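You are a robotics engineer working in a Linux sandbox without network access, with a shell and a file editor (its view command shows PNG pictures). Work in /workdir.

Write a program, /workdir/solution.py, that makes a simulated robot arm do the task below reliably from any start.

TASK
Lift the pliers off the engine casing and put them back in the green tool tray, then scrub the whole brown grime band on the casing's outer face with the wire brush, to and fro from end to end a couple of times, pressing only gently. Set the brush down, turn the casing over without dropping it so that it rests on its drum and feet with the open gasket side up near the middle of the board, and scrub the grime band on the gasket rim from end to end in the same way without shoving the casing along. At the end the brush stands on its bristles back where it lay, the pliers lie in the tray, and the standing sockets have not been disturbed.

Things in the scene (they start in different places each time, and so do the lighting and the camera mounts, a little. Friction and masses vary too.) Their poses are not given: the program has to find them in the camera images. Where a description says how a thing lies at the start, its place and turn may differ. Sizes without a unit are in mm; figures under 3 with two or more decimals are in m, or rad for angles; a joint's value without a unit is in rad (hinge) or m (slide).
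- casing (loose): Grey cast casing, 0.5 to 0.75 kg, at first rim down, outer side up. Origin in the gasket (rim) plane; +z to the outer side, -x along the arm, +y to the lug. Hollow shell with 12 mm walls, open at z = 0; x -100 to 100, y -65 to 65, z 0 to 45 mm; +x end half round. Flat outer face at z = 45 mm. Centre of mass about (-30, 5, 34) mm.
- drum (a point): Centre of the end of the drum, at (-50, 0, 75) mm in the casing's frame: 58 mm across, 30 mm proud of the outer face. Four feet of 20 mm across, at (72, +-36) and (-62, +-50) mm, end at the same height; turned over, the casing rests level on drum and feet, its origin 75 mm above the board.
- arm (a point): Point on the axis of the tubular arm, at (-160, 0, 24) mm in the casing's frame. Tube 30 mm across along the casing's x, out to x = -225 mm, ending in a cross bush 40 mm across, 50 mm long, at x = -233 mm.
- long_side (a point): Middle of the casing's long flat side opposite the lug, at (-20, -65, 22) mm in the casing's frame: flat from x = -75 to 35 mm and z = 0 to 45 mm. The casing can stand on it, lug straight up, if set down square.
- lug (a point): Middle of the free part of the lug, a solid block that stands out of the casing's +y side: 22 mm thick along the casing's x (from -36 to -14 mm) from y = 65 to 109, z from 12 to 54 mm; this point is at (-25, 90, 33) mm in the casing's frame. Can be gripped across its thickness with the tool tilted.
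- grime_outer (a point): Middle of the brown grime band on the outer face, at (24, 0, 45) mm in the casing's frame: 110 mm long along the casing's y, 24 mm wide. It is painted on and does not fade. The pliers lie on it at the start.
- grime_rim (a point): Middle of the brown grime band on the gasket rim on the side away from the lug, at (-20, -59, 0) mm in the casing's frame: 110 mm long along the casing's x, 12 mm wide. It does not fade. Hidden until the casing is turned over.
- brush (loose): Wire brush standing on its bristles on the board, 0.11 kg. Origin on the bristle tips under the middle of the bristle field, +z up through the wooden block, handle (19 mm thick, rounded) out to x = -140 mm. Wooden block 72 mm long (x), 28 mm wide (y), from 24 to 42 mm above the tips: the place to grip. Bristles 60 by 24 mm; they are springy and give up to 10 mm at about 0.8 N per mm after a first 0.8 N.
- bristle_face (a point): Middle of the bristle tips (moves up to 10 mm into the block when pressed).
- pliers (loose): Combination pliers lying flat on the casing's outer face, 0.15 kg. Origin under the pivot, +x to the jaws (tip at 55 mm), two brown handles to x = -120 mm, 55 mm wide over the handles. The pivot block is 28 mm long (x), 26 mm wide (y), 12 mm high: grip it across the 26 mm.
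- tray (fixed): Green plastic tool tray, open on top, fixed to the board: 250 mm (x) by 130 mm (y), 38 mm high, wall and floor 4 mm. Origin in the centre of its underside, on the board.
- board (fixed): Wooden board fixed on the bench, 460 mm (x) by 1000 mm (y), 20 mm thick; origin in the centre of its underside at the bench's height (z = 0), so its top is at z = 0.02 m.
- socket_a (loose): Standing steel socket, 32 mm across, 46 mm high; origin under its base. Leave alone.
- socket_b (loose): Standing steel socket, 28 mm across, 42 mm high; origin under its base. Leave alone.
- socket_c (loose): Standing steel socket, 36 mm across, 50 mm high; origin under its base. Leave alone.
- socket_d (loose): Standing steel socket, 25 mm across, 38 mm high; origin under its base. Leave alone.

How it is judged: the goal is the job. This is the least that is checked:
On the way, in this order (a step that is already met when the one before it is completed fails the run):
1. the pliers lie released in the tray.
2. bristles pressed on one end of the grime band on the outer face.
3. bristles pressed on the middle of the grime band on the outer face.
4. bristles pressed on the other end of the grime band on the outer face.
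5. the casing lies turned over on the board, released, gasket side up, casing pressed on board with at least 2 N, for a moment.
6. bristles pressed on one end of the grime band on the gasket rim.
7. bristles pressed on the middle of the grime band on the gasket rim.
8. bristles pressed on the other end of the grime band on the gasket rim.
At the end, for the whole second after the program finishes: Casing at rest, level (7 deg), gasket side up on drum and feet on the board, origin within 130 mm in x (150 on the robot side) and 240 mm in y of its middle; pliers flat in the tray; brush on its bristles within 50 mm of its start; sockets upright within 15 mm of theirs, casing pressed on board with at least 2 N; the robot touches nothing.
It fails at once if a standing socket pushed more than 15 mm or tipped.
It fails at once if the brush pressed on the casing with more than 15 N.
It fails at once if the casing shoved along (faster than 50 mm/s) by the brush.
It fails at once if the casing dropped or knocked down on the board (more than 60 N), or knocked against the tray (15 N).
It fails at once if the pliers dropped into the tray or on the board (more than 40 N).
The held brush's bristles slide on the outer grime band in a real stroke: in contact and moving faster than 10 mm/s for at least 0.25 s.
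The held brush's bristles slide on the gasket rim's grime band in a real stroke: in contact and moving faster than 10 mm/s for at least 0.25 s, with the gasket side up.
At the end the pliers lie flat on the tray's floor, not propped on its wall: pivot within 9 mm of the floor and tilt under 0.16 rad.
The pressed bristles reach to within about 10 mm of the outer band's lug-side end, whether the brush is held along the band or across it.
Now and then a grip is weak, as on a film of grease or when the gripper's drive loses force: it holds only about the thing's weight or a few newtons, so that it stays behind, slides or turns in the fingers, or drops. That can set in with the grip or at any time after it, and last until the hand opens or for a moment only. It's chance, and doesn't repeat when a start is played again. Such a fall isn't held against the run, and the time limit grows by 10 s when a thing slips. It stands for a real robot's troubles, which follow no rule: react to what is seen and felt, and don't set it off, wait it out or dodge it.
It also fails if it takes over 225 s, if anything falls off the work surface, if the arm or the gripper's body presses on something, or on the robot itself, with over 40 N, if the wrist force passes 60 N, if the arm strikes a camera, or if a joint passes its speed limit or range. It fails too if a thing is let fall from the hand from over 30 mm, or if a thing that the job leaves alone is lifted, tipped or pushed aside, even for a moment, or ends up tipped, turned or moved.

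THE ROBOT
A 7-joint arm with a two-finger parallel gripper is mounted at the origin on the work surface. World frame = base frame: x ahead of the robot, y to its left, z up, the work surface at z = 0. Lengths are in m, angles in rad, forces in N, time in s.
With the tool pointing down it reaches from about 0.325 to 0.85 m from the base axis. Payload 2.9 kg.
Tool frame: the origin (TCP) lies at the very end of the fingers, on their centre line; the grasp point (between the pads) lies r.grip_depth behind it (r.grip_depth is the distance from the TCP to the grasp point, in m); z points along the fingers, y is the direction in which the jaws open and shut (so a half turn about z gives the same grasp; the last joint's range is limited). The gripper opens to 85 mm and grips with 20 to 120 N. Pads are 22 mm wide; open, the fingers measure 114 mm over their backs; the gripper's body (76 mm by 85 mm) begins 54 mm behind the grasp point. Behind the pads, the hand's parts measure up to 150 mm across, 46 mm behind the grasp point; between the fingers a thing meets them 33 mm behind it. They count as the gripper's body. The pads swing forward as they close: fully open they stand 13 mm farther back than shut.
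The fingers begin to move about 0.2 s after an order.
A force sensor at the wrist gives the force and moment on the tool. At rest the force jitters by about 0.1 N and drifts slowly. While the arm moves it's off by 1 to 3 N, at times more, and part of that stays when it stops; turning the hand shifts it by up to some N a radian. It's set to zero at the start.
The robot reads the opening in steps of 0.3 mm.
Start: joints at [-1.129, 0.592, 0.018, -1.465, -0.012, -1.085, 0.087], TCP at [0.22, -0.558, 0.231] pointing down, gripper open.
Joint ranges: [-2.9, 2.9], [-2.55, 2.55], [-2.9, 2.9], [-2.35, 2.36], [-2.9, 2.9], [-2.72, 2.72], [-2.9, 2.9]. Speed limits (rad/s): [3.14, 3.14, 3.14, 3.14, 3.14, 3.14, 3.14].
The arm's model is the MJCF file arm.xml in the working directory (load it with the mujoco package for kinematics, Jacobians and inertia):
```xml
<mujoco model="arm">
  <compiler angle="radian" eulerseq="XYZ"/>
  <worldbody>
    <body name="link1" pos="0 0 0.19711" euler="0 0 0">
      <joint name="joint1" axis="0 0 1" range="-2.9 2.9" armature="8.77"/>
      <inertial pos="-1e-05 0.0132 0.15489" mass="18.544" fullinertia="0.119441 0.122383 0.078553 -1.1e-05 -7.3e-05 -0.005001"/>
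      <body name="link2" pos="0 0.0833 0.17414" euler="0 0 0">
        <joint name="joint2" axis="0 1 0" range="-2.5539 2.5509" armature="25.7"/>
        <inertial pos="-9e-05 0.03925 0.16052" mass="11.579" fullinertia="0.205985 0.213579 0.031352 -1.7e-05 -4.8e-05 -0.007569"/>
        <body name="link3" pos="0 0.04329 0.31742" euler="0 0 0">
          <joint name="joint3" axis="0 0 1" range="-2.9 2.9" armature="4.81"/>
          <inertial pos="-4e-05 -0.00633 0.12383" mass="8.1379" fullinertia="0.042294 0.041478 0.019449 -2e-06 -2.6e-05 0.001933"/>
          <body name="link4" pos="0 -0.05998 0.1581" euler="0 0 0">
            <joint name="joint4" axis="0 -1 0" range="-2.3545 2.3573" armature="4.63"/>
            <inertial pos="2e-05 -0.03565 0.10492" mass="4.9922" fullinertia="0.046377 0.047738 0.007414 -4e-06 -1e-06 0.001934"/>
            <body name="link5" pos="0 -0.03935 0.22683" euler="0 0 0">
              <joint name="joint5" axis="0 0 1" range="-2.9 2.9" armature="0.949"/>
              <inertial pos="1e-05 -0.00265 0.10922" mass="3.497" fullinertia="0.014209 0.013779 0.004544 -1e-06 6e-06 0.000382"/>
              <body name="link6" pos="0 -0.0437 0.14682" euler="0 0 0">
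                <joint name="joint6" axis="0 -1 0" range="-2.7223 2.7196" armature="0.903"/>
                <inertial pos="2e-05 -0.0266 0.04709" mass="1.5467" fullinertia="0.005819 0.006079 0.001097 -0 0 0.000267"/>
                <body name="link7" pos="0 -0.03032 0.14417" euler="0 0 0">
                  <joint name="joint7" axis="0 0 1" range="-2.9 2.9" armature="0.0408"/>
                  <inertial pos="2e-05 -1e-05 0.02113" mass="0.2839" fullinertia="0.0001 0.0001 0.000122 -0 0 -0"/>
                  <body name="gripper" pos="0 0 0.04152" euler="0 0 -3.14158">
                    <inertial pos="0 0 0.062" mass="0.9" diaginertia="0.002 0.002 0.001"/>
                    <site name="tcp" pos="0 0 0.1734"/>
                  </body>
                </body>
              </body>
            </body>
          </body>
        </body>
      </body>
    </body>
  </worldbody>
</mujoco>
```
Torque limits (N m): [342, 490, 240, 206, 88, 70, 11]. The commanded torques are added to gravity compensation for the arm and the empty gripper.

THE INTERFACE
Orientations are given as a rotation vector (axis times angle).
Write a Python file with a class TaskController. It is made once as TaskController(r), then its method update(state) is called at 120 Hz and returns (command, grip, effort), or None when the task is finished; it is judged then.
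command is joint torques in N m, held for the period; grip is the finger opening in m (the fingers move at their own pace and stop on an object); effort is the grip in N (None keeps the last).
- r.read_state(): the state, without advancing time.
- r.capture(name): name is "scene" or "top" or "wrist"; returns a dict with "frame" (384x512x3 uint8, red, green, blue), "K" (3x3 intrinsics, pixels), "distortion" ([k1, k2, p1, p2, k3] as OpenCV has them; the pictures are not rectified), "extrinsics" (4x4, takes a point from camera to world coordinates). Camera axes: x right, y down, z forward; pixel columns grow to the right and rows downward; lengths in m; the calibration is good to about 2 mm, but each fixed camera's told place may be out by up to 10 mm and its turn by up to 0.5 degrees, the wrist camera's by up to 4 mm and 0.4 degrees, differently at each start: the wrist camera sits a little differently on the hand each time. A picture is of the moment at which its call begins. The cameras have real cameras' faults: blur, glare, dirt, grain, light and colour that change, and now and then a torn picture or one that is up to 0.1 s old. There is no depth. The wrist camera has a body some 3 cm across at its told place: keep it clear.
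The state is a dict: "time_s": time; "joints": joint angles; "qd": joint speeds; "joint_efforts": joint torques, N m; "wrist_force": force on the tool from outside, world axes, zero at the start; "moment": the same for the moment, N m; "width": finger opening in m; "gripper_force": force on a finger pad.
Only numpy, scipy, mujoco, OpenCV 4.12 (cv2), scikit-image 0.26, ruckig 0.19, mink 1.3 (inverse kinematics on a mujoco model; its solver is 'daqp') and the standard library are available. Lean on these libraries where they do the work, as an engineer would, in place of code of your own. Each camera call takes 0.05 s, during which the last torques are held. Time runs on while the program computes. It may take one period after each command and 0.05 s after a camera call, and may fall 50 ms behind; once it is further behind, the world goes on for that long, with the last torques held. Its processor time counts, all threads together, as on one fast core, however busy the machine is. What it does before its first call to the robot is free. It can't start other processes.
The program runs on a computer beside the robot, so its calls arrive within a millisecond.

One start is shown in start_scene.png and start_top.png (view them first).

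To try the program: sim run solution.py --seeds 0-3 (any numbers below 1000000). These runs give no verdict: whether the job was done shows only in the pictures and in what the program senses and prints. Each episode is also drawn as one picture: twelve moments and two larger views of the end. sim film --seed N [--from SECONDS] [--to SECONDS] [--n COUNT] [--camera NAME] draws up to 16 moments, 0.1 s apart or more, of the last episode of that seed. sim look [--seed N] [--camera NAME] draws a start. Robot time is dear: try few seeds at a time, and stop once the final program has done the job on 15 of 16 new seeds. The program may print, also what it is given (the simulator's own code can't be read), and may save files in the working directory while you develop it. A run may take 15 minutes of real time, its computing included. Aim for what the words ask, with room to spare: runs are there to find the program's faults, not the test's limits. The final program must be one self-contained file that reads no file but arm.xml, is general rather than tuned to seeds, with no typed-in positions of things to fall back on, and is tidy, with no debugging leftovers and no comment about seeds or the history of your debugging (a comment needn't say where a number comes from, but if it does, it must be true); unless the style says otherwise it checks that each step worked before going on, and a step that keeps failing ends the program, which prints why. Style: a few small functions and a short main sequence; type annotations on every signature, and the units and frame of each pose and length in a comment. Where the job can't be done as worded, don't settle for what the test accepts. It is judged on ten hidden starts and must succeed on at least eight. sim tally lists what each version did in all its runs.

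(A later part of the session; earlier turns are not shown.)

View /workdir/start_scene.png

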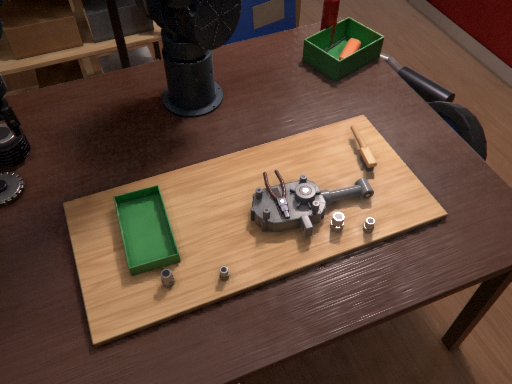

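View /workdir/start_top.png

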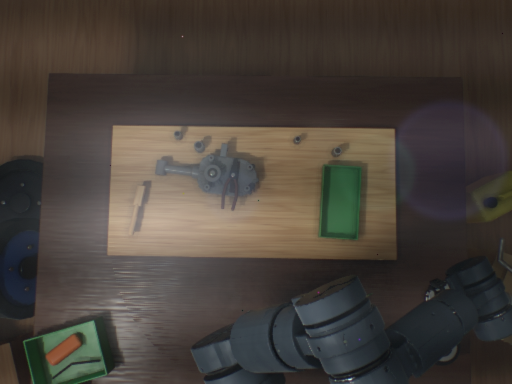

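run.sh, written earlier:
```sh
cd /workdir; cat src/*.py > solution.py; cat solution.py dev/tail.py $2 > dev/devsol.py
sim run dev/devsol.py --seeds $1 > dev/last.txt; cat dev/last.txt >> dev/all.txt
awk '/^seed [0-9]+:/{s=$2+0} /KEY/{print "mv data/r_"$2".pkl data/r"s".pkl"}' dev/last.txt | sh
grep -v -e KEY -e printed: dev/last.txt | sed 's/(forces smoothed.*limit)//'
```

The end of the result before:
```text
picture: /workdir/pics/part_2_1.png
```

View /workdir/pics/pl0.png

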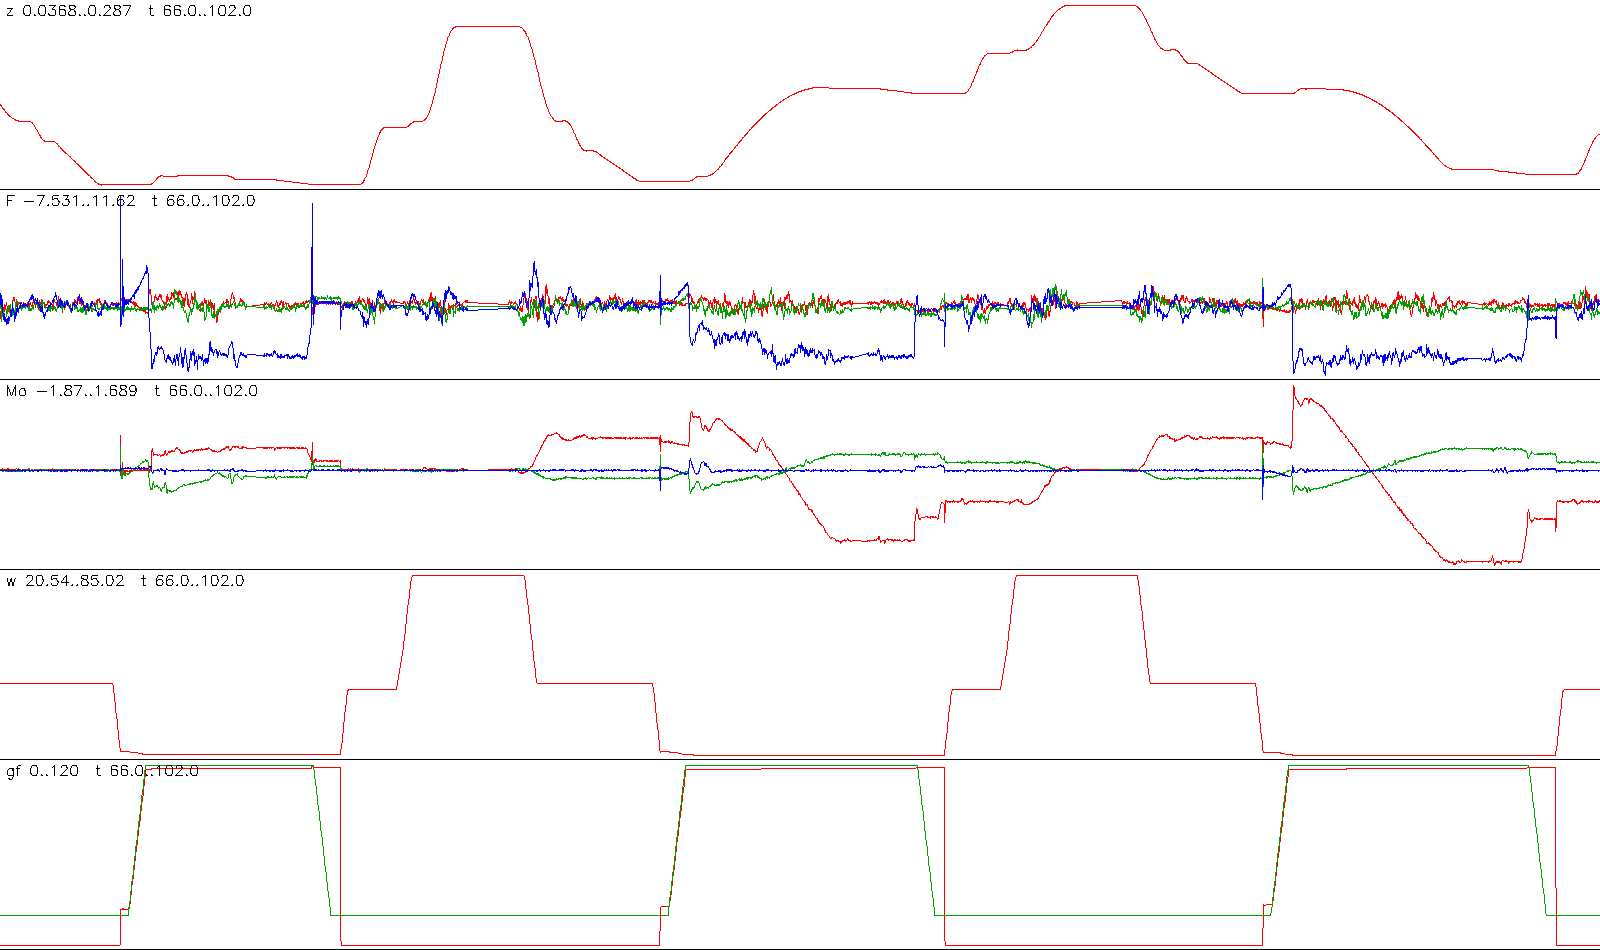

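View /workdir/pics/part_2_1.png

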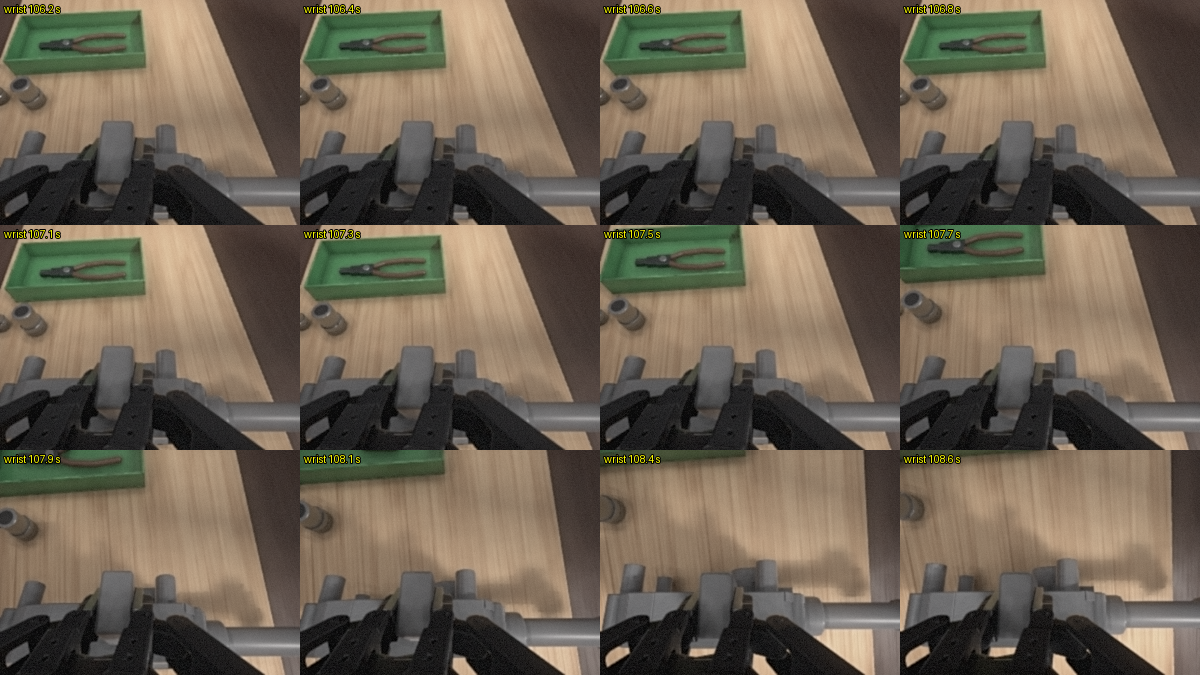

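```bash
cd /workdir; cat > dev/com.py <<'E'
from an1 import *
for s in (2,3,4,7,9):
    log,_,found,_=pickle.load(open(f'data/b/r{s}.pkl','rb'));g=lambda k:np.array([l[k] for l in log])
    h=g('held')>0;e=np.flatnonzero(np.diff(h*1)).reshape(-1,2);X=[fk(q) for q in g('joints')];P=np.array([x[0] for x in X]);R=np.array([x[1] for x in X]);F=g('wrist_force');Mo=g('moment')
    for (a,b),n in ((e[0],'pliers'),(e[1],'brush'),(e[-1],'brush')):
        w=[f[1] for f in found if f[0]==n][0];sg=np.sign(R[a][:,0]@w[:3,0])
        m=np.arange(a,b);hi=m[P[m,2]>P[m,2].max()-.03];M0=Mo[a-60:a-35].mean(0)
        Mt=np.einsum('nij,ni->nj',R[hi],Mo[hi]-M0).mean(0);W=1.47 if n=='pliers' else 1.08
        pr=m[F[m,2]>1.5]
        print(s,n,sg,'com from tcp mm',round(-Mt[1]/W*1e3*sg,1),'lat',np.percentile(np.hypot(*F[pr,:2].T),[50,95]),'width',g('width')[a+60])
E
python dev/com.py
```

```text
2 pliers -1.0 com from tcp mm -6.6 lat [1.206  2.0247] width 0.023919999999999997
2 brush -1.0 com from tcp mm -16.3 lat [0.7681 1.4132] width 0.026779999999999998
2 brush -1.0 com from tcp mm -5.7 lat [0.8858 1.5013] width 0.02652
3 pliers -1.0 com from tcp mm -6.8 lat [1.1702 1.9408] width 0.023919999999999997
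3 brush 1.0 com from tcp mm -19.1 lat [0.8885 1.5125] width 0.02652
3 brush 1.0 com from tcp mm 13.0 lat [0.9279 1.5186] width 0.02652
4 pliers -1.0 com from tcp mm -0.8 lat [0.859  1.4528] width 0.023919999999999997
4 brush -1.0 com from tcp mm -6.6 lat [1.0696 1.7823] width 0.026779999999999998
4 brush -1.0 com from tcp mm -6.8 lat [0.8324 1.8514] width 0.026779999999999998
7 pliers 1.0 com from tcp mm -12.2 lat [1.1618 1.6945] width 0.023919999999999997
7 brush -1.0 com from tcp mm 4.9 lat [0.8811 1.6023] width 0.02652
7 brush 1.0 com from tcp mm 18.1 lat [0.9253 1.5846] width 0.02652
9 pliers 1.0 com from tcp mm 2.9 lat [1.1466 1.5938] width 0.023919999999999997
9 brush 1.0 com from tcp mm -1.1 lat [0.9361 1.6272] width 0.02652
9 brush -1.0 com from tcp mm 18.2 lat [0.872  1.8144] width 0.026779999999999998
```

```bash
cd /workdir; PYTHONPATH=dev python - <<'E'
from ed import ed
def cut(f,a,b=None):
    s=open(f).read();return s[s.index(a):s.index(b) if b else None]
f='src/30_arm.py'
ed(f,cut(f,'    def follow('),'''    def follow(self, poses: Array, speed: float, stop: Callable[[], bool] | None = None,
               press: Press | None = None) -> Steps:
        """Move along poses at up to `speed` (m/s), giving way upward to keep `press`. True if `stop` ended it."""
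        path = self.kin.solve(poses, self.joints)
        if path is None:
            raise Setback(f"the arm cannot reach {np.round(poses[-1], 2)}")
        knots = np.linspace(0, 1, len(path))
        curve = CubicSpline(knots, path)
        length = np.linalg.norm(np.diff(poses[:, :3], axis=0), axis=1).max() / knots[1] + 1e-4
        sweep = np.abs(curve(knots, 1)).max() + 1e-4
        clock, now, after = ruckig.Ruckig(1, DT), ruckig.InputParameter(1), ruckig.OutputParameter(1)
        now.target_position, now.max_velocity = [1.0], [min(speed / length, self.JOINT_SPEED / sweep)]
        accel = min(self.ACCEL / length, self.JOINT_ACCEL / sweep)
        now.max_acceleration, now.max_jerk = [accel], [6 * accel]
        self.parked = stopped = False
        result, raised = ruckig.Result.Working, 0.0
        while result == ruckig.Result.Working:
            if stop and not stopped and stop():
                stopped = True
                now.control_interface = ruckig.ControlInterface.Velocity
                now.max_acceleration, now.max_jerk = [2 * accel], [60 * accel]
            result = clock.update(now, after)
            after.pass_to_input(now)
            at, rate, gain = after.new_position[0], after.new_velocity[0], after.new_acceleration[0]
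            self.joints, self.speeds = curve(at), curve(at, 1) * rate
            self.accels = curve(at, 1) * gain + curve(at, 2) * rate**2
            if press:
                climb = max(press.give * (self.wrench(2)[2] - press.force), (-press.depth - raised) / DT)
                raised += climb * DT
                upward = self.kin.upward(self.joints)
                self.joints, self.speeds = self.joints + raised * upward, self.speeds + climb * upward
            yield
        self.speeds, self.accels = np.zeros(7), np.zeros(7)
        self.pose = CubicSpline(knots, poses)(at) + raised * UP
        return stopped

    def move(self, goal: Pose, speed: float = 0.45, stop: Callable[[], bool] | None = None) -> Steps:
        return (yield from self.follow(line(self.pose, goal), speed, stop))


''','''    def dynamics(''','''    def upward(self, joints: Array) -> Array:
        """Joint motion (rad) per m of raising the tool."""
        self.config.update(joints)
        jacobian = np.zeros((6, 7))
        mujoco.mj_jacSite(self.model, self.config.data, jacobian[:3], jacobian[3:], 0)
        return np.insert(np.linalg.solve(np.delete(jacobian, 2, axis=1), UP), 2, 0)

    def dynamics(''','''class Arm:''','''class Press(NamedTuple):
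    force: float  # N, upward wrist force to keep
    give: float  # m/s of climb per N of excess
    depth: float  # m, the most that the tool may sink below its path


class Arm:''','''8])  # N m

''','''8])  # N m
    ACCEL, JOINT_SPEED, JOINT_ACCEL = 1.0, 2.0, 5.0  # m/s^2, rad/s, rad/s^2

''','''    def tool(self)''','''    def firm(self) -> bool:
        """Whether the pads still press as ordered, on the part that they closed on."""
        return self.state["gripper_force"] > 0.5 * self.effort and abs(self.state["width"] - self.held) < 0.004

    def tool(self)''')
f='src/35_hand.py'
ed(f,cut(f,'def jolt','def travel'),'''def jolt(arm: Arm, limit: float) -> Callable[[], bool]:
    """A test for the wrist force growing by more than `limit` (N) from now."""
    limit += np.linalg.norm(arm.wrench()[:3])
    return lambda: bool(np.linalg.norm(arm.wrench(4)[:3]) > limit)


''',cut(f,'def squeeze'),'''def clamp(arm: Arm, size: float, effort: float) -> Steps:
    """Close softly on something `size` (m) thick, then build up to `effort` (N): a step would jolt the wrist."""
    arm.effort = 20.0
    yield from fingers(arm, 0.0)
    if abs(arm.state["width"] - size) > 0.004:
        raise Setback(f"the fingers closed to {arm.state['width'] * 1000:.0f} mm, not {size * 1000:.0f} mm")
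    arm.held = arm.state["width"]
    while arm.effort < effort:
        arm.effort = min(arm.effort + 200 * DT, effort)
        yield


def grasp(arm: Arm, pose: Pose, size: float, effort: float, height: float, spare: float = 0.024) -> Steps:
    """Travel above `height` (m), come in along the fingers, opened `spare` (m) wider than `size`, and clamp."""
    arm.opening = size + spare
    yield from travel(arm, backed(pose, APPROACH), height)
    if (yield from arm.move(pose, 0.05, jolt(arm, 5.0))):
        raise Setback("the fingers met something on their way in")
    yield from clamp(arm, size, effort)


def carry(arm: Arm, poses: Array, speed: float, stop: Callable[[], bool], press: Press | None = None) -> Steps:
    """Move what is held along poses at up to `speed` (m/s). True if `stop` ended it."""
    stopped = yield from arm.follow(poses, speed, lambda: stop() or not arm.holding(), press)
    if not arm.holding():
        raise Setback("it slipped out of the fingers")
    return stopped


def steady_force(arm: Arm) -> Steps:
    """The upward wrist force (N) once the arm has come to rest."""
    yield from arm.wait(0.3)
    return arm.wrench(20)[2]


def lower(arm: Arm, floor: float, force: float, speed: float = 0.012) -> Steps:
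    """Go down, at most to the TCP height `floor` (m), until the upward wrist force is `force` (N). True if it is."""
    return (yield from arm.move(at_height(arm.pose, floor), speed, lambda: arm.wrench(3)[2] > force))


def release(arm: Arm) -> Steps:
    """Let go and draw back along the fingers."""
    arm.held = None
    if 0.005 < arm.state["width"] and arm.opening == 0:
        yield from fingers(arm, min(arm.state["width"] + 0.022, OPEN))
    yield from arm.move(backed(arm.pose, APPROACH + 0.02), 0.25)
    arm.opening = OPEN


''','fingers\n\n\ndef backed','fingers\nAPPROACH = 0.06  # m, the straight run along the fingers into a grasp\n\n\ndef backed')
ed('src/20_vision.py','rounds: int = 3) -> Sighting:','rounds: int = 3,\n        about: Array | None = None) -> Sighting:','middle = shape.corners.mean(axis=0)','middle = shape.corners.mean(axis=0) if about is None else about',
'''        taken = cv2.dilate(self.silhouette(others), margin)
        bare = cv2.erode(on_board, margin) * (1 - taken)
''','''        taken = self.silhouette(others)
        bare = cv2.erode(on_board, margin) * (1 - cv2.dilate(taken, margin))
''','''        self.shades["bristle"] =''','''        self.shades["atop"] = np.clip(1 - paling / 0.25, 0, 1) * self.shades["wood"] * cv2.erode(taken, margin)
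        self.shades["bristle"] =''','("bristle", "bristle", 2.0)]  # map, parts, weight','("atop", "plain", 1.5),\n              ("bristle", "bristle", 2.0)]  # top-down map, the parts that show in it, weight')
f='src/40_cell.py'
ed(f,cut(f,'def find_casing','def propped'),'''def find_casing(cell: Cell) -> Steps:
    """Find the casing again, whichever way up it lies; look twice if it is not where it should be."""
    for _ in range(2):
        middle = apply(cell.casing, CASING_MIDDLE)
        yaw = nearest_yaw(cell, middle, heading(cell.casing) + QUARTER)
        views = [(yield from look_at(cell, middle, yaw, 0.34)), (yield from snap(cell, "scene"))]
        rough = search(CASING, [CASING.resting(roll) for roll in CASING_RESTS], views, cell.on_board(), 1)
        cell.casing = trusted(CASING, fit(CASING, rough.where, views, 0.004))
        if np.linalg.norm(apply(cell.casing, CASING_MIDDLE) - middle) < 0.04:
            return


def look_around(cell: Cell, thing: Frame, slants: Sequence[float]) -> Steps:
    """Wrist views of the pliers or the brush, slanted across their length, and one from the scene camera."""
    middle = apply(thing, (-0.045, 0, 0.02))
    yaw = nearest_yaw(cell, middle, heading(thing))
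    near_side = np.copysign(1, -apply(np.linalg.inv(frame(middle, yaw)), cell.arm.pose[:3])[1])
    views = []
    for slant in slants:
        views.append((yield from look_at(cell, middle, yaw, 0.37 - 0.06 * abs(slant), near_side * slant)))
    return views + [(yield from snap(cell, "scene"))]


def around(cell: Cell, thing: Frame, distance: float) -> Array:
    """The map cells on the board within `distance` (m) of a thing's origin."""
    return ~away_from(thing[None, :3, 3], distance) & cell.on_board()


''',cut(f,'def find_pliers'),'''def fallen(shape: Shape, rests: list[Frame], views: list[View], area: Array) -> Sighting:
    """The best fit of a thing that lies in one of `rests` or, if the pictures clearly say so, tilted."""
    flat = fit(shape, search(shape, rests, views, area).where, views, 0.003)
    tilted = best([propped(shape, views, area), fit(shape, flat.where, views, 0.008, FREE, rounds=4)])
    return tilted if tilted.evidence > 1.2 * flat.evidence else flat


def find_pliers(cell: Cell) -> Steps:
    """Find the pliers near where they left the hand."""
    rests = [PLIERS.resting(floor=BOARD_Z + height) for height in (0, 0.004, 0.045)]
    for _ in range(2):
        views, before = (yield from look_around(cell, cell.pliers, (0.6, -0.6))), cell.pliers
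        cell.pliers = trusted(PLIERS, fallen(PLIERS, rests, views, around(cell, before, 0.2)))
        if np.hypot(*(apply(cell.pliers, PLIERS.corners) - apply(before, PLIERS.corners)).T[:2]).max() < 0.06:
            return


def find_brush(cell: Cell, dropped: bool, earlier: Sequence[View] = ()) -> Steps:
    """Find the brush near where it should be, from above and from both sides, where its bristles show."""
    rests = [BRUSH.resting(roll) for roll in (0, QUARTER, -QUARTER, np.pi)]
    rests += [BRUSH.resting(floor=apply(cell.casing, [(0, 0, 0), (0, 0, 0.045)])[:, 2].max())]
    for _ in range(2):
        views, before = (yield from look_around(cell, cell.brush, (1, 0, -1))), cell.brush
        for view in views:
            view.single_out_brush(cell.board, cell.things(CASING, TRAY, PLIERS, SOCKET))
        if dropped:
            rough = fallen(BRUSH, rests, views, around(cell, before, 0.15)).where
        else:
            rough = search(BRUSH, rests[:1], [*views, *earlier], around(cell, before, 0.15), 5).where
        found = best(fit(BRUSH, rough @ frame(yaw=yaw), [*views, *earlier], 0.004) for yaw in (0, np.pi))
        cell.brush = trusted(BRUSH, found)
        if np.hypot(*(apply(cell.brush, BRUSH.corners) - apply(before, BRUSH.corners)).T[:2]).max() < 0.06:
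            return


''','''CASING_MIDDLE =''','''CASING_RESTS = (0, QUARTER, QUARTER + 0.165, np.pi)  # rad about its x: rim down, lug up, leaning on a foot, rim up
CASING_MIDDLE =''')
E
cat > src/50_jobs.py <<'E'
# ---------------------------------------------------------------- pliers and brush

PLIERS_GRIP, PLIERS_SIZE, PLIERS_EFFORT = (0.0, 0.0, 0.001), 0.026, 30.0  # TCP in the pliers' frame (m), m, N
BRUSH_GRIP, BRUSH_SIZE, BRUSH_EFFORT = (-0.012, 0.0, 0.02), 0.028, 45.0  # TCP in the brush's frame (m), m, N
HANDLE = 0.125  # m, from the grip to the end of either tool's handle
PRESS = 4.0  # N, of the bristles on the casing
STROKE, STROKE_SPEED, STROKES = 0.048, 0.045, 5  # m each way from the band's middle, m/s, end-to-end strokes


class Band(NamedTuple):
    name: str
    where: Frame  # in the casing's frame: at the band's middle, x along it, z out of the surface


OUTER_BAND = Band("outer face", frame((0.024, 0, 0.045), QUARTER))
RIM_BAND = Band("gasket rim", frame((-0.02, -0.059, 0), roll=np.pi))


def in_hand(arm: Arm, hold: Frame) -> Frame:
    """Frame of the held thing, `hold` being the tool's frame in the thing's."""
    return tool_frame(arm.pose) @ np.linalg.inv(hold)


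def ferry(arm: Arm, goal: Pose, height: float) -> Steps:
    """Lift what is held to the TCP `height` (m) and take it to above goal."""
    jolted, start = jolt(arm, 8.0), arm.pose[2]
    if (yield from carry(arm, line(arm.pose, at_height(arm.pose, height)), 0.25,
                         lambda: jolted() or (not arm.firm() and arm.tool()[2, 3] < start + 0.03))):
        raise Setback("it did not come up firmly")
    if (yield from carry(arm, line(arm.pose, at_height(goal, height)), 0.25, jolt(arm, 8.0))):
        raise Setback("it met something on the way")


def droop(cell: Cell, shape: Shape, hold: Frame) -> Steps:
    """How far (rad) the handle of the held tool is seen to have swung down in the fingers."""
    views = [(yield from snap(cell)), (yield from snap(cell, "scene"))]
    if shape is BRUSH:
        for view in views:
            view.single_out_brush(cell.board, cell.things(CASING, TRAY, SOCKET))
    pads = np.r_[hold[:2, 3], shape.parts[0][:, 2].mean()]
    fits = [fit(shape, in_hand(cell.arm, hold) @ frame(pads, pitch=-angle) @ frame(-pads), views, 0.008, PITCHING,
                rounds=2, about=pads) for angle in np.arange(0, 1.6, 0.2)]
    found = max(fits, key=lambda sighting: sighting.score)
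    return float(np.arcsin(found.where[2, 0])) if found.score > 1.2 * fits[0].score else 0.0


def set_down(cell: Cell, shape: Shape, hold: Frame, goal: Pose) -> Steps:
    """From above goal, lower the held tool until it rests. A drooping one is pivoted flat on its handle's end."""
    arm = cell.arm
    angle = yield from droop(cell, shape, hold)
    resting = (yield from steady_force(arm)) + 2.2
    if angle > 0.1:
        ahead = np.r_[in_hand(arm, hold)[:2, 0], 0, 0, 0, 0]
        lean = np.clip(angle - 0.8, 0, 0.55)
        goal = goal + np.array([0, 0, 0, 0, np.sign(hold[0, 0]) * lean, 0]) + 0.012 * lean * UP
        arc = np.array([goal + HANDLE * ((np.cos(a) - 1) * ahead + np.sin(a) * UP)
                        for a in np.linspace(angle - lean, 0.06, 10)])
        yield from carry(arm, line(arm.pose, at_height(arc[0], max(arm.pose[2], arc[0, 2]))), 0.1, jolt(arm, 4.0))
        yield from carry(arm, line(arm.pose, arc[0]), 0.025, jolt(arm, 3.0))
        yield from carry(arm, arc + np.linspace(arm.pose - arc[0], 0, 10), 0.025, jolt(arm, 12.0))
    else:
        yield from carry(arm, line(arm.pose, goal + 0.02 * UP), 0.15, jolt(arm, 4.0))
    yield from lower(arm, goal[2] + 0.003, resting + 4, 0.015)
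    yield from lower(arm, goal[2] - 0.005, resting)
    yield from release(arm)


def pliers_stowed(cell: Cell) -> bool:
    local = apply(np.linalg.inv(cell.tray) @ cell.pliers, PLIERS.corners)
    return bool((np.abs(local) < (0.125, 0.065, 0.026)).all())


def stow_pliers(cell: Cell, again: bool) -> Steps:
    arm = cell.arm
    if again:
        yield from find_pliers(cell)
        if pliers_stowed(cell):
            return
    grip = handiest(from_above(cell.pliers, PLIERS_GRIP), arm.pose)
    hold = np.linalg.inv(cell.pliers) @ tool_frame(grip)
    goal = handiest([cell.tray @ frame(yaw=yaw) @ frame((0.0325, 0, 0.004)) @ hold for yaw in (0, np.pi)], grip)
    yield from grasp(arm, grip, PLIERS_SIZE, PLIERS_EFFORT, cell.clear_height(), 0.014 if again else 0.02)
    try:
        yield from ferry(arm, goal, cell.clear_height() + HANDLE - 0.025)  # clear of everything even if they droop
        yield from set_down(cell, PLIERS, hold, goal)
    finally:
        cell.pliers = frame((*arm.pose[:2], cell.pliers[2, 3]), heading(in_hand(arm, hold)))
    view = yield from look_at(cell, cell.tray[:3, 3], goal[3], 0.34)
    cell.pliers = trusted(PLIERS, fit(PLIERS, tool_frame(goal) @ np.linalg.inv(hold), [view]))
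    if not pliers_stowed(cell):
        raise Setback("the pliers do not lie flat in the tray")


def regrip_brush(cell: Cell, hold: Frame, height: float) -> Steps:
    """Grip the brush afresh where it stands between the fingers; `height` (m) is the TCP's for that."""
    arm = cell.arm
    arm.held = None
    yield from fingers(arm, BRUSH_SIZE + 0.018)
    yield from arm.move(at_height(arm.pose, height))
    view = yield from snap(cell)
    view.single_out_brush(cell.board, cell.things(CASING, TRAY, SOCKET))
    seen = trusted(BRUSH, fit(BRUSH, in_hand(arm, hold), [view], 0.008, SLIDING))
    yield from arm.move(np.r_[(seen @ hold)[:3, 3], arm.pose[3:]])
    yield from clamp(arm, BRUSH_SIZE, BRUSH_EFFORT)


def scrub(cell: Cell, band: Band, hold: Frame) -> Steps:
    """Stroke a band from end to end with the held brush. Only strokes that kept their pressure count."""
    arm, surface = cell.arm, cell.casing @ band.where
    middle = handiest([surface @ frame(yaw=yaw) @ hold for yaw in (0, np.pi)], arm.pose)
    reach = np.r_[STROKE * surface[:3, 0], 0, 0, 0]
    yield from ferry(arm, middle - reach, cell.clear_height() + 0.005)
    yield from carry(arm, line(arm.pose, middle - reach + 0.01 * UP), 0.035, jolt(arm, 3.0))
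    press = Press((yield from steady_force(arm)) + PRESS, 0.001, 0.0015)
    strokes, slips, way = 0, 0, 1
    touching = yield from lower(arm, middle[2] - 0.006, press.force)
    if arm.pose[2] > middle[2] + 0.004:
        return  # the brush hangs askew: it has to be put down and taken up again
    whole = True
    while strokes < STROKES:
        if not touching:
            if (slips := slips + 1) > 3:
                raise Setback("the brush keeps slipping")
            print(f"{arm.state['time_s']:5.1f} s  the brush slipped; gripping it afresh")
            yield from regrip_brush(cell, hold, middle[2])
            yield from lower(arm, middle[2] - 0.006, press.force)
        yield from arm.wait(0.15)
        touching = not (yield from carry(
            arm, line(arm.pose, at_height(middle + way * reach, arm.pose[2])), STROKE_SPEED,
            lambda: not arm.firm() or arm.wrench(18)[2] < press.force - 1.6 or np.linalg.norm(arm.wrench()[:3]) > 9,
            press)) and arm.pose[2] > middle[2] - 0.006
        strokes, whole, way = strokes + (touching and whole), touching, -way if touching else way
    cell.scrubbed.add(band.name)
    yield from carry(arm, line(arm.pose, at_height(middle, arm.pose[2])), STROKE_SPEED, jolt(arm, 5.0))


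def brush_band(cell: Cell, band: Band, again: bool) -> Steps:
    """Take up the brush, scrub the band unless that is done, and stand the brush where it was at the start."""
    arm = cell.arm
    if again:
        yield from find_casing(cell)
        yield from find_brush(cell, dropped=True)
    if cell.brush[2, 2] < 0.6:
        raise Setback("the brush has fallen over")
    grip = handiest(from_above(cell.brush, BRUSH_GRIP), arm.pose)
    hold = np.linalg.inv(cell.brush) @ tool_frame(grip)
    home = tool_pose(cell.brush_home @ hold)
    yield from grasp(arm, grip, BRUSH_SIZE, BRUSH_EFFORT, cell.clear_height())
    cell.brush = None
    try:
        if band.name not in cell.scrubbed:
            yield from scrub(cell, band, hold)
        yield from ferry(arm, home, cell.clear_height() + 0.005)
        yield from set_down(cell, BRUSH, hold, home)
    finally:
        cell.brush = frame((*arm.pose[:2], BOARD_Z), heading(in_hand(arm, hold)))
    yield from find_brush(cell, dropped=False)
    if np.linalg.norm(cell.brush[:3, 3] - cell.brush_home[:3, 3]) > 0.03:
        raise Setback("the brush is not back in its place")
    if band.name not in cell.scrubbed:
        raise Setback("the brush had turned in the fingers")


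E
cat > src/60_casing.py <<'E'
# ---------------------------------------------------------------- turning the casing
# The casing is held by its lug and rolled on the board in two quarter turns, so that the board bears most of
# its weight and a weak grip merely acts as a hinge. It is lifted only to bring it to where there is room.
# A stance is (x, y, yaw, roll, lift): the world place of CASING_MIDDLE (m), the casing's heading and its roll
# about its x axis (rad; 0 rim down, pi/2 lug up, pi rim up), and its lowest point's height over the board (m).

LUG = np.array([-0.025, 0.09, 0.033])  # m, casing frame
LUG_SIZE, LUG_EFFORT = 0.022, 120.0  # m, N
CARRIED = 2.0  # N of the casing's weight that the hand bears while rolling it
END_ZONE = np.array([0.105, 0.2])  # m, how far in x and y its origin may end from the board's middle
ROLLS = np.linspace(0, 3.7, 149)  # rad
ROLLED = np.cumsum([apply(CASING.resting(roll, 0), CASING_MIDDLE)[2] for roll in ROLLS]) * ROLLS[1]  # m travelled


def casing_frame(stance: Array) -> Frame:
    x, y, yaw, roll, lift = stance
    rest = CASING.resting(roll, BOARD_Z + lift)
    return frame((x, y, 0), yaw) @ frame(apply(rest, CASING_MIDDLE) * (-1, -1, 0)) @ rest


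def stance_of(casing: Frame) -> Array:
    """Stance of a casing that touches the board."""
    roll = wrap(np.arctan2(casing[2, 1], casing[2, 2]) - QUARTER) + QUARTER
    return np.r_[apply(casing, CASING_MIDDLE)[:2], heading(casing), roll, 0]


def rolled(stance: Array, roll: float, traction: float = 1.0) -> Array:
    """The stance after rolling on to `roll` (rad). With `traction` under 1 it skids and needs less room."""
    way = traction * (np.interp(roll, ROLLS, ROLLED) - np.interp(stance[3], ROLLS, ROLLED))
    return np.r_[stance[:2] + way * np.array([np.sin(stance[2]), -np.cos(stance[2])]), stance[2], roll, 0]


def rolling(stance: Array, roll: float, traction: float) -> Array:
    angles = np.linspace(stance[3], roll, 4 + int(abs(roll - stance[3]) / 0.07))
    return np.array([rolled(stance, angle, traction) for angle in angles])


def shifting(stance: Array, site: Array, lift: float) -> Array:
    return np.linspace(np.r_[stance[:4], lift], np.r_[site, stance[3], lift], 20)


def next_rest(stance: Array) -> float:
    return QUARTER * (round(stance[3] / QUARTER) + 1)


def tool_path(stances: Array, hold: Frame) -> Array:
    return np.array([tool_pose(casing_frame(stance) @ hold) for stance in stances])


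def footprint(stances: Iterable[Array], points: Array = CASING.cloud) -> Array:
    """Ground covered by casing points (m) in any of the stances, as x + iy (m)."""
    points = np.concatenate([apply(casing_frame(stance), points) for stance in stances])
    return np.unique((points[:, 0] + 1j * points[:, 1]).round(2))


def placed(ground: Array, sites: Array) -> Array:
    """World xy (m) of a footprint taken at the origin and moved to each site (x, y, yaw)."""
    points = sites[..., :1] + 1j * sites[..., 1:2] + ground * np.exp(1j * sites[..., 2:3])
    return np.stack([points.real, points.imag], axis=-1)


def site_merits(cell: Cell, sites: Array, roll: float, traction: float, clearance: Array) -> Array:
    """How well the casing could be rolled over from each site; mostly its room to spare (m)."""
    stances = rolling(np.array([0, 0, 0, roll, 0]), np.pi, traction)[::-6]
    body = np.abs(placed(footprint(stances, CASING.parts[0]), sites) - cell.board[:2, 3]).max(axis=1)
    end = np.abs(placed(footprint(stances[:1], np.zeros((1, 3))), sites)[:, 0] - cell.board[:2, 3])
    askew = np.abs(np.sin(sites[:, 2] - np.arctan2(sites[:, 1], sites[:, 0])))  # the wrist tilts best sideways
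    fair = (end < END_ZONE - 0.012).all(axis=1) & (body < (0.215, 0.48)).all(axis=1) & (askew < 0.75)
    space = np.full(len(sites), -9.0)
    ground = footprint([*stances, np.array([0, 0, 0, roll, 0])])
    space[fair] = clearance[cells(placed(ground, sites[fair]))].min(axis=1)
    return (np.minimum(space, 0.06) + 4 * np.minimum(space - 0.03, 0) - 0.03 * askew**2 - 0.08 * np.hypot(*end.T)
            - 0.05 * (1 - traction))


def turning_sites(cell: Cell, start: Array) -> Iterator[tuple[Array, float, float]]:
    """Sites (x, y, yaw) to roll from, best first, each with its traction and the lift (m) to get there."""
    clearance, middle = clearance_map(cell.cloud(TRAY, SOCKET, BRUSH)), cell.board[:2, 3]
    sites = np.array([start[:3], *product(middle[0] + np.arange(-0.14, 0.141, 0.02),
                                          middle[1] + np.arange(-0.24, 0.241, 0.03),
                                          start[2] + np.radians(np.arange(-180, 181, 15)))])
    tractions = (1.0, 0.6, 0.2)
    merits = np.array([site_merits(cell, sites, start[3], traction, clearance) for traction in tractions])
    merit = merits.max(axis=0) - 0.05 * np.hypot(*(sites[:, :2] - start[:2]).T) - 0.006 * np.abs(sites[:, 2] - start[2])
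    merit[0] += 0.03 if start[3] < 1 else 0.06
    short = np.argsort(-merit)[:200]
    ground = footprint([np.array([0, 0, 0, start[3], 0])])
    way = clearance[cells(placed(ground, np.linspace(start[:3], sites[short], 24)))].min(axis=-1)
    tight = (way[1:].min(axis=0) < np.clip(way[0], 0.012, 0.022)) & (short != 0)
    offered: list[Array] = []
    for index in np.argsort(0.04 * tight - merit[short]):
        site = sites[short[index]]
        if merit[short[index]] > -1 and all(np.abs((site - other) / (0.03, 0.05, 0.2)).max() > 1 for other in offered):
            offered.append(site)
            yield site, tractions[merits[:, short[index]].argmax()], 0.07 if tight[index] else 0.01


def lug_hold(cell: Cell, stances: Array, tilts: Sequence[float]) -> Frame | None:
    """The tool's frame in the casing's with which the hand can take the lug through the stances, if any.

    `tilts` (degrees from the vertical at first) are tried in order, first with the camera facing the casing.
    """
    obstacles, roll = cKDTree(cell.cloud(TRAY, SOCKET, BRUSH)), next_rest(stances[0]) - QUARTER
    for side, tilt in product((-1, 1) if roll == 0 else (1, -1), tilts):
        hold = frame(LUG, roll=-roll - np.radians(tilt)) @ frame((0, 0, 0.003 - cell.robot.grip_depth),
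                                                                 side * QUARTER, roll=np.pi)
        poses = tool_path(np.r_[[stances[0] * (1, 1, 1, 1, 0)], stances[::2], [stances[-1] * (1, 1, 1, 1, 0)]], hold)
        hand = np.concatenate([apply(tool_frame(pose), HAND.cloud) for pose in poses])
        if obstacles.query(hand, distance_upper_bound=0.02)[0].min() > 0.014:
            poses = np.r_[line(cell.arm.pose, backed(poses[0], APPROACH)), poses, [backed(poses[-1], APPROACH + 0.03)]]
            if cell.arm.kin.solve(poses, cell.arm.joints, 0.12) is not None:
                return hold
    return None


def rolling_hold(cell: Cell, stance: Array, traction: float) -> Frame | None:
    """The hold for the next quarter turn, if this and any later one can be made."""
    stances = rolling(stance, next_rest(stance), traction)
    hold = lug_hold(cell, stances, (45, 35, 55, 25, 65))
    if hold is None or (stances[-1, 3] < 3 and rolling_hold(cell, stances[-1], traction) is None):
        return None
    return hold


def held_stance(cell: Cell, hold: Frame) -> Steps:
    """The stance in which the held casing is seen to touch the board; it may have turned in the fingers."""
    views = [(yield from snap(cell)), (yield from snap(cell, "scene"))]
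    expected, fits = in_hand(cell.arm, hold), []
    for slip in np.arange(-0.6, 0.61, 0.1):
        guess = casing_frame(stance_of(expected @ frame(LUG, roll=slip) @ frame(-LUG)))
        if abs(apply(guess, LUG)[2] - apply(expected, LUG)[2]) < 0.025:
            fits.append(fit(CASING, guess, views, 0.008, ROLLING, rounds=2))
    return stance_of(trusted(CASING, fit(CASING, best(fits).where if fits else expected, views, 0.004, ROLLING)))


def roll_casing(cell: Cell, hold: Frame, roll: float, traction: float, press: Press) -> Steps:
    """Roll the held casing on the board until it is seen to rest square at `roll` (rad), and let it go."""
    arm = cell.arm
    stance = stance_of(in_hand(arm, hold))
    for _ in range(4):
        gap = roll - stance[3]
        for goal, speed in ((roll - np.clip(gap, -0.1, 0.1), 0.065), (roll, 0.014)):
            if abs(goal - stance[3]) > 0.005:
                stances = rolling(stance, goal, traction)
                poses, stance = tool_path(stances, hold), stances[-1]
                if (yield from carry(arm, poses + arm.pose - poses[0], speed, jolt(arm, 14.0), press)):
                    break
        stance = yield from held_stance(cell, hold)
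        if abs(stance[3] - roll) < 0.05:
            yield from release(arm)
            return
        hold = np.linalg.inv(casing_frame(stance)) @ tool_frame(arm.pose)
    raise Setback("the casing does not come to rest square")


def move_casing(cell: Cell, stances: Array, hold: Frame, traction: float) -> Steps:
    """Take the casing by its lug through the stances of a shift or of a quarter turn."""
    arm, poses = cell.arm, tool_path(stances, hold)
    empty = yield from steady_force(arm)
    yield from grasp(arm, tool_pose(cell.casing @ hold), LUG_SIZE, LUG_EFFORT, cell.clear_height())
    cell.casing = casing_frame(stances[len(stances) // 2])  # where to look first, should it slip
    if stances[0, 4]:
        floor = poses[-1] - stances[0, 4] * UP
        for path, speed in ((line(arm.pose, poses[0]), 0.1), (poses, 0.12), (line(poses[-1], floor + 0.008 * UP), 0.025)):
            if (yield from carry(arm, path, speed, jolt(arm, 10.0))):
                raise Setback("the casing met something")
        yield from lower(arm, floor[2] - 0.003, empty - 1.0, 0.008)
    yield from roll_casing(cell, hold, QUARTER * round(stances[-1, 3] / QUARTER), traction,
                           Press(empty - CARRIED, 0.0005, 0.003))
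    cell.casing = casing_frame(stances[-1] * (1, 1, 1, 1, 0))


def plan_casing(cell: Cell) -> tuple[Array, Frame, float]:
    """Stances, hold and traction for the next quarter turn, or for a shift to where it can be made."""
    start = stance_of(cell.casing)
    for site, traction, lift in islice(turning_sites(cell, start), 12):
        turn = rolling_hold(cell, np.r_[site, start[3:]], traction) if start[3] < 3 else None
        if np.allclose(site, start[:3]):
            if turn is not None:
                return rolling(start, next_rest(start), traction), turn, traction
        elif turn is not None or start[3] > 3:
            stances = shifting(start, site, lift)
            if (hold := lug_hold(cell, stances, (10, 0, 25) if start[3] < 3 else (-10, 0, -25))) is not None:
                return stances, hold, 1.0
    raise Setback("there is no room to take the casing by its lug")


def casing_turned(cell: Cell) -> bool:
    return bool(cell.casing[2, 2] < -0.99 and (np.abs(cell.casing[:2, 3] - cell.board[:2, 3]) < END_ZONE).all())


def turn_casing(cell: Cell) -> Steps:
    for _ in range(7):
        yield from find_casing(cell)
        if casing_turned(cell):
            return
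        yield from move_casing(cell, *plan_casing(cell))
    raise Setback("the casing does not come to lie rim up")


E
cat > src/70_main.py <<'E'
# ---------------------------------------------------------------- main sequence

TRIES = 4


def free_hand(cell: Cell) -> Steps:
    """After a setback: set down whatever is still held, right below, and draw back."""
    arm = cell.arm
    if arm.holding():
        yield from arm.move(at_height(arm.pose, BOARD_Z + 0.001), 0.02, lambda: arm.wrench(3)[2] > 1.2 or not arm.holding())
    if arm.opening < OPEN:
        yield from release(arm)


def insist(cell: Cell, name: str, step: Callable[[bool], Steps]) -> Steps:
    """Run a step, which is told whether it is being tried again. True if it worked."""
    for attempt in range(TRIES):
        try:
            yield from free_hand(cell)
            yield from step(attempt > 0)
            print(f"{cell.arm.state['time_s']:5.1f} s  {name}: done")
            return True
        except Setback as setback:
            print(f"{cell.arm.state['time_s']:5.1f} s  {name}: {setback}")
    print(f"giving up: could not {name} in {TRIES} tries")
    return False


def job(cell: Cell) -> Steps:
    steps = {"find the things": lambda again: survey(cell),
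             "put the pliers in the tray": lambda again: stow_pliers(cell, again),
             "scrub the outer face": lambda again: brush_band(cell, OUTER_BAND, again),
             "turn the casing over": lambda again: turn_casing(cell),
             "scrub the gasket rim": lambda again: brush_band(cell, RIM_BAND, again),
             "see that the casing still lies right": lambda again: turn_casing(cell)}
    for name, step in steps.items():
        if not (yield from insist(cell, name, step)):
            return


class TaskController:
    def __init__(self, r: Any) -> None:
        self.cell = Cell(r)
        self.steps = job(self.cell)

    def update(self, state: dict) -> tuple[Array, float, float] | None:
        arm = self.cell.arm
        arm.sense(state)
        try:
            next(self.steps)
        except StopIteration:
            return None
        return arm.torques(), arm.opening, arm.effort
E
PYTHONPATH=dev python - <<'E'
from ed import ed
ed('src/20_vision.py','PITCHING = np.array([1.0, 0.2, 1, 0, 1, 0.1])','PITCHING = np.array([0.4, 0.2, 0.4, 0, 1.3, 0.1])\nSLIDING = np.array([1.0, 0.2, 0, 0, 0, 0.2])')
ed('src/30_arm.py','joints: Array) -> Array | None:','joints: Array, margin: float = 0.04) -> Array | None:','if the arm cannot follow them.','if they do not keep `margin` (rad) from the limits.','[:, 1] - 0.05)','[:, 1] - margin)')
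ed('dev/tail.py','class TaskController','''_plan, _droop = plan_casing, droop
def plan_casing(cell):
    s, h, t = _plan(cell); print('    plan', s[0].round(3), s[-1].round(3), 'traction', t, 'tool z', h[:3, 2].round(2), 'x', h[:3, 0].round(2)); return s, h, t
def droop(*a):
    d = yield from _droop(*a)
    if d: print('    DROOP', round(d, 2))
    return d
class TaskController''')
E
time sh dev/run.sh 1,6,8,11 | grep -v -e 'pic [57]$' -e drawn
```

```text
seed 1: ran (165.08 s, 11.63 s of it while the program computed)
  peaks : {'wrist_N': 25.17, 'joint_speed': 0.63}
        seen brush 0.35 [ 533.9  370.7   20.  -104.7    0.     0. ] pic 11
     17.4 s  find the things: done
        seen pliers 0.24 [ 654.  -282.2   24.    -2.8    0.     0. ] pic 14
     31.6 s  put the pliers in the tray: done
        seen brush 0.34 [ 533.4  371.5   20.  -105.4    0.     0. ] pic 20
     67.3 s  scrub the outer face: done
        seen casing 0.48 [646.1 -11.1  20.1 -65.8   0.    0. ] pic 22
        plan [ 0.622  0.044 -1.149  0.     0.01 ] [0.48 0.15 0.16 0.   0.01] traction 1.0 tool z [ 0.   -0.17 -0.98] x [ 0.    0.98 -0.17]
        seen casing 0.43 [541.4 159.2  23.    8.7   0.   -0.4] pic 24
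        seen casing 0.47 [539.2 159.6  20.1   9.    0.    0. ] pic 26
        plan [0.48  0.15  0.158 0.    0.   ] [0.496 0.051 0.158 1.571 0.   ] traction 1.0 tool z [-0.   -0.42 -0.91] x [ 0.   -0.91  0.42]
        seen casing 0.29 [550.3  99.6  88.    8.5  -0.   93.8] pic 28
        seen casing 0.28 [550.1 104.7  87.3   8.1  -0.   90.6] pic 30
        seen casing 0.37 [548.4 101.   85.    8.9   0.   90. ] pic 32
        plan [0.495 0.057 0.156 1.571 0.   ] [ 0.51  -0.042  0.156  3.142  0.   ] traction 1.0 tool z [ 0.   -0.71  0.71] x [ 0.   -0.71 -0.71]
        seen casing 0.29 [568.2 -29.7  96.2   8.1   0.  174.7] pic 34
        seen casing 0.31 [568.8 -31.8  97.7   8.    0.  176.6] pic 36
        seen casing 0.32 [ 570.3  -37.4   98.2    8.2   -0.  -172.6] pic 38
        seen casing 0.29 [568.3 -26.7  97.6   7.9  -0.  172.6] pic 40
    118.5 s  turn the casing over: the casing does not come to rest square
        seen casing 0.41 [569.1 -30.8  95.1   8.9   0.  180. ] pic 42
        seen casing 0.38 [569.2 -31.5  95.1   8.7   0.  180. ] pic 44
    124.2 s  turn the casing over: done
        seen brush 0.35 [ 533.3  371.4   20.  -105.3    0.     0. ] pic 50
    159.1 s  scrub the gasket rim: done
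        seen casing 0.38 [569.2 -31.5  95.1   8.8   0.  180. ] pic 52
    162.2 s  see that the casing still lies right: done
seed 6: ran (155.62 s, 11.3 s of it while the program computed)
  peaks : {'wrist_N': 13.09, 'joint_speed': 0.63}
        seen brush 0.39 [ 377.8 -330.4   20.  -128.1    0.     0. ] pic 11
     16.6 s  find the things: done
        seen pliers 0.17 [ 482.5  340.7   24.  -171.3    0.     0. ] pic 14
     31.3 s  put the pliers in the tray: the pliers cannot be made out in the pictures
        seen pliers 0.27 [ 483.2  340.9   24.  -170.7    0.     0. ] pic 17
     33.9 s  put the pliers in the tray: done
        seen brush 0.33 [ 379.  -329.5   20.  -134.2    0.     0. ] pic 23
     68.9 s  scrub the outer face: done
        seen casing 0.44 [ 608.6 -145.3   20.1  -38.7    0.     0. ] pic 25
        plan [ 0.562 -0.108 -0.675  0.     0.01 ] [0.5   0.09  0.111 0.    0.01 ] traction 1.0 tool z [-0.   -0.17 -0.98] x [ 0.   -0.98  0.17]
        seen casing 0.42 [559.   96.5  19.1   6.2   0.    0.2] pic 27
        seen casing 0.44 [559.3  96.2  20.1   6.3   0.    0. ] pic 29
        plan [0.5  0.09 0.11 0.   0.  ] [ 0.511 -0.01   0.11   1.571  0.   ] traction 1.0 tool z [-0.   -0.71 -0.71] x [ 0.   -0.71  0.71]
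        seen casing 0.29 [566.8  32.3  85.2   5.9   0.   91. ] pic 31
        seen casing 0.35 [566.1  31.6  85.    6.2   0.   90. ] pic 33
        plan [ 0.51  -0.01   0.108  1.571  0.   ] [ 0.521 -0.109  0.108  3.142  0.   ] traction 1.0 tool z [ 0.   -0.71  0.71] x [ 0.   -0.71 -0.71]
        seen casing 0.28 [ 580.5 -103.1   92.6    4.9   -0.  -175.3] pic 35
        seen casing 0.28 [ 580.1  -96.6   94.9    4.9    0.  -178. ] pic 37
        seen casing 0.38 [ 580.3 -100.8   95.1    6.     0.   180. ] pic 39
    116.9 s  turn the casing over: done
        seen brush 0.36 [ 377.5 -333.2   20.  -121.8    0.     0. ] pic 45
    150.2 s  scrub the gasket rim: done
        seen casing 0.39 [ 580.3 -100.8   95.1    6.     0.   180. ] pic 47
    152.7 s  see that the casing still lies right: done
seed 8: ran (167.61 s, 11.38 s of it while the program computed)
  peaks : {'wrist_N': 23.19, 'joint_speed': 0.64}
        seen brush 0.35 [ 568.4 -417.4   20.    36.9    0.     0. ] pic 11
     16.6 s  find the things: done
        seen pliers 0.31 [528.8 351.5  24.   -0.4   0.    0. ] pic 14
     32.0 s  put the pliers in the tray: done
        DROOP 1.3
        seen brush 0.36 [ 558.9 -423.2   20.    43.7    0.     0. ] pic 20
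     70.9 s  scrub the outer face: done
        seen casing 0.49 [567.2  -0.3  20.1 -53.    0.    0. ] pic 22
        plan [ 0.531  0.048 -0.925  0.     0.01 ] [0.44  0.09  0.122 0.    0.01 ] traction 1.0 tool z [-0.   -0.17 -0.98] x [ 0.   -0.98  0.17]
        WEAK 80.28 0.0216
        weak over 80.7 0.0205
        seen casing 0.43 [499.3  98.7  21.9   6.9   0.    2.4] pic 24
        seen casing 0.51 [499.6  97.9  20.1   7.    0.    0. ] pic 26
        plan [0.44  0.091 0.123 0.    0.   ] [ 0.452 -0.009  0.123  1.571  0.   ] traction 1.0 tool z [-0.   -0.71 -0.71] x [ 0.   -0.71  0.71]
        WEAK 92.17 0.0213
        seen casing 0.38 [507.3  36.2  86.9   7.   -0.   92.3] pic 28
        weak over 97.12 0.0216
        seen casing 0.44 [506.3  37.5  85.    7.1   0.   90. ] pic 30
        plan [ 0.451 -0.005  0.125  1.571  0.   ] [ 0.464 -0.104  0.125  3.142  0.   ] traction 1.0 tool z [ 0.   -0.71  0.71] x [ 0.   -0.71 -0.71]
        seen casing 0.29 [522.6 -94.4  96.2   6.7  -0.  174. ] pic 32
        seen casing 0.31 [522.8 -97.3  99.    6.5   0.  177.1] pic 34
        seen casing 0.3 [ 524.2 -102.7   99.9    6.3    0.  -171.5] pic 36
        seen casing 0.29 [522.  -89.7  98.    6.5   0.  171.6] pic 38
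    116.6 s  turn the casing over: the casing does not come to rest square
        seen casing 0.43 [522.9 -93.8  95.1   7.5   0.  180. ] pic 40
        seen casing 0.44 [522.8 -94.1  95.1   7.3   0.  180. ] pic 42
    122.4 s  turn the casing over: done
        DROOP 1.1
        seen brush 0.36 [ 565.9 -419.7   20.    36.4    0.     0. ] pic 48
    160.2 s  scrub the gasket rim: done
        seen casing 0.44 [522.9 -94.2  95.1   7.2   0.  180. ] pic 50
    164.6 s  see that the casing still lies right: done
seed 11: ran (160.85 s, 11.13 s of it while the program computed)
  peaks : {'wrist_N': 12.82, 'joint_speed': 0.63}
        seen brush 0.46 [572.7 287.2  20.  -69.7   0.    0. ] pic 11
     16.9 s  find the things: done
        seen pliers 0.22 [ 607.7 -290.3   24.     9.7    0.    -0. ] pic 14
     33.0 s  put the pliers in the tray: done
        seen brush 0.43 [573.3 286.6  20.  -69.9   0.    0. ] pic 20
     67.6 s  scrub the outer face: done
        seen casing 0.49 [600.3  99.6  20.1 -30.2   0.    0. ] pic 22
        plan [ 0.548  0.13  -0.527  0.     0.01 ] [0.418 0.12  0.259 0.    0.01 ] traction 1.0 tool z [-0.   -0.17 -0.98] x [ 0.   -0.98  0.17]
        seen casing 0.44 [475.4 134.8  19.8  14.9  -0.   -0.9] pic 24
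        seen casing 0.49 [475.3 136.1  20.1  14.7   0.    0. ] pic 26
        plan [0.417 0.121 0.257 0.    0.   ] [0.443 0.024 0.257 1.571 0.   ] traction 1.0 tool z [-0.   -0.57 -0.82] x [ 0.   -0.82  0.57]
        seen casing 0.36 [491.8  73.9  88.9  14.4   0.   93.5] pic 28
        seen casing 0.36 [490.6  78.2  88.2  14.3   0.   89.9] pic 30
        seen casing 0.43 [489.5  79.2  85.   14.5   0.   90. ] pic 32
        plan [0.44  0.03  0.253 1.571 0.   ] [ 0.465 -0.067  0.253  3.142  0.   ] traction 1.0 tool z [ 0.   -0.71  0.71] x [ 0.   -0.71 -0.71]
        seen casing 0.35 [521.6 -48.7  96.3  14.1   0.  175.7] pic 34
        seen casing 0.32 [ 523.4  -55.6  102.9   13.6    0.  -177. ] pic 36
        seen casing 0.35 [522.3 -48.7  96.7  13.9  -0.  176.4] pic 38
        seen casing 0.33 [ 523.1  -55.   102.5   13.8    0.  -177.7] pic 40
        seen casing 0.4 [523.9 -52.4  95.1  14.6   0.  180. ] pic 42
    120.8 s  turn the casing over: done
        seen brush 0.43 [572.8 287.9  20.  -69.1   0.    0. ] pic 48
    154.8 s  scrub the gasket rim: done
        seen casing 0.4 [523.9 -52.4  95.1  14.6   0.  180. ] pic 50
    157.9 s  see that the casing still lies right: done
4 run

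real	3m12.102s
user	0m0.051s
sys	0m0.033s
```

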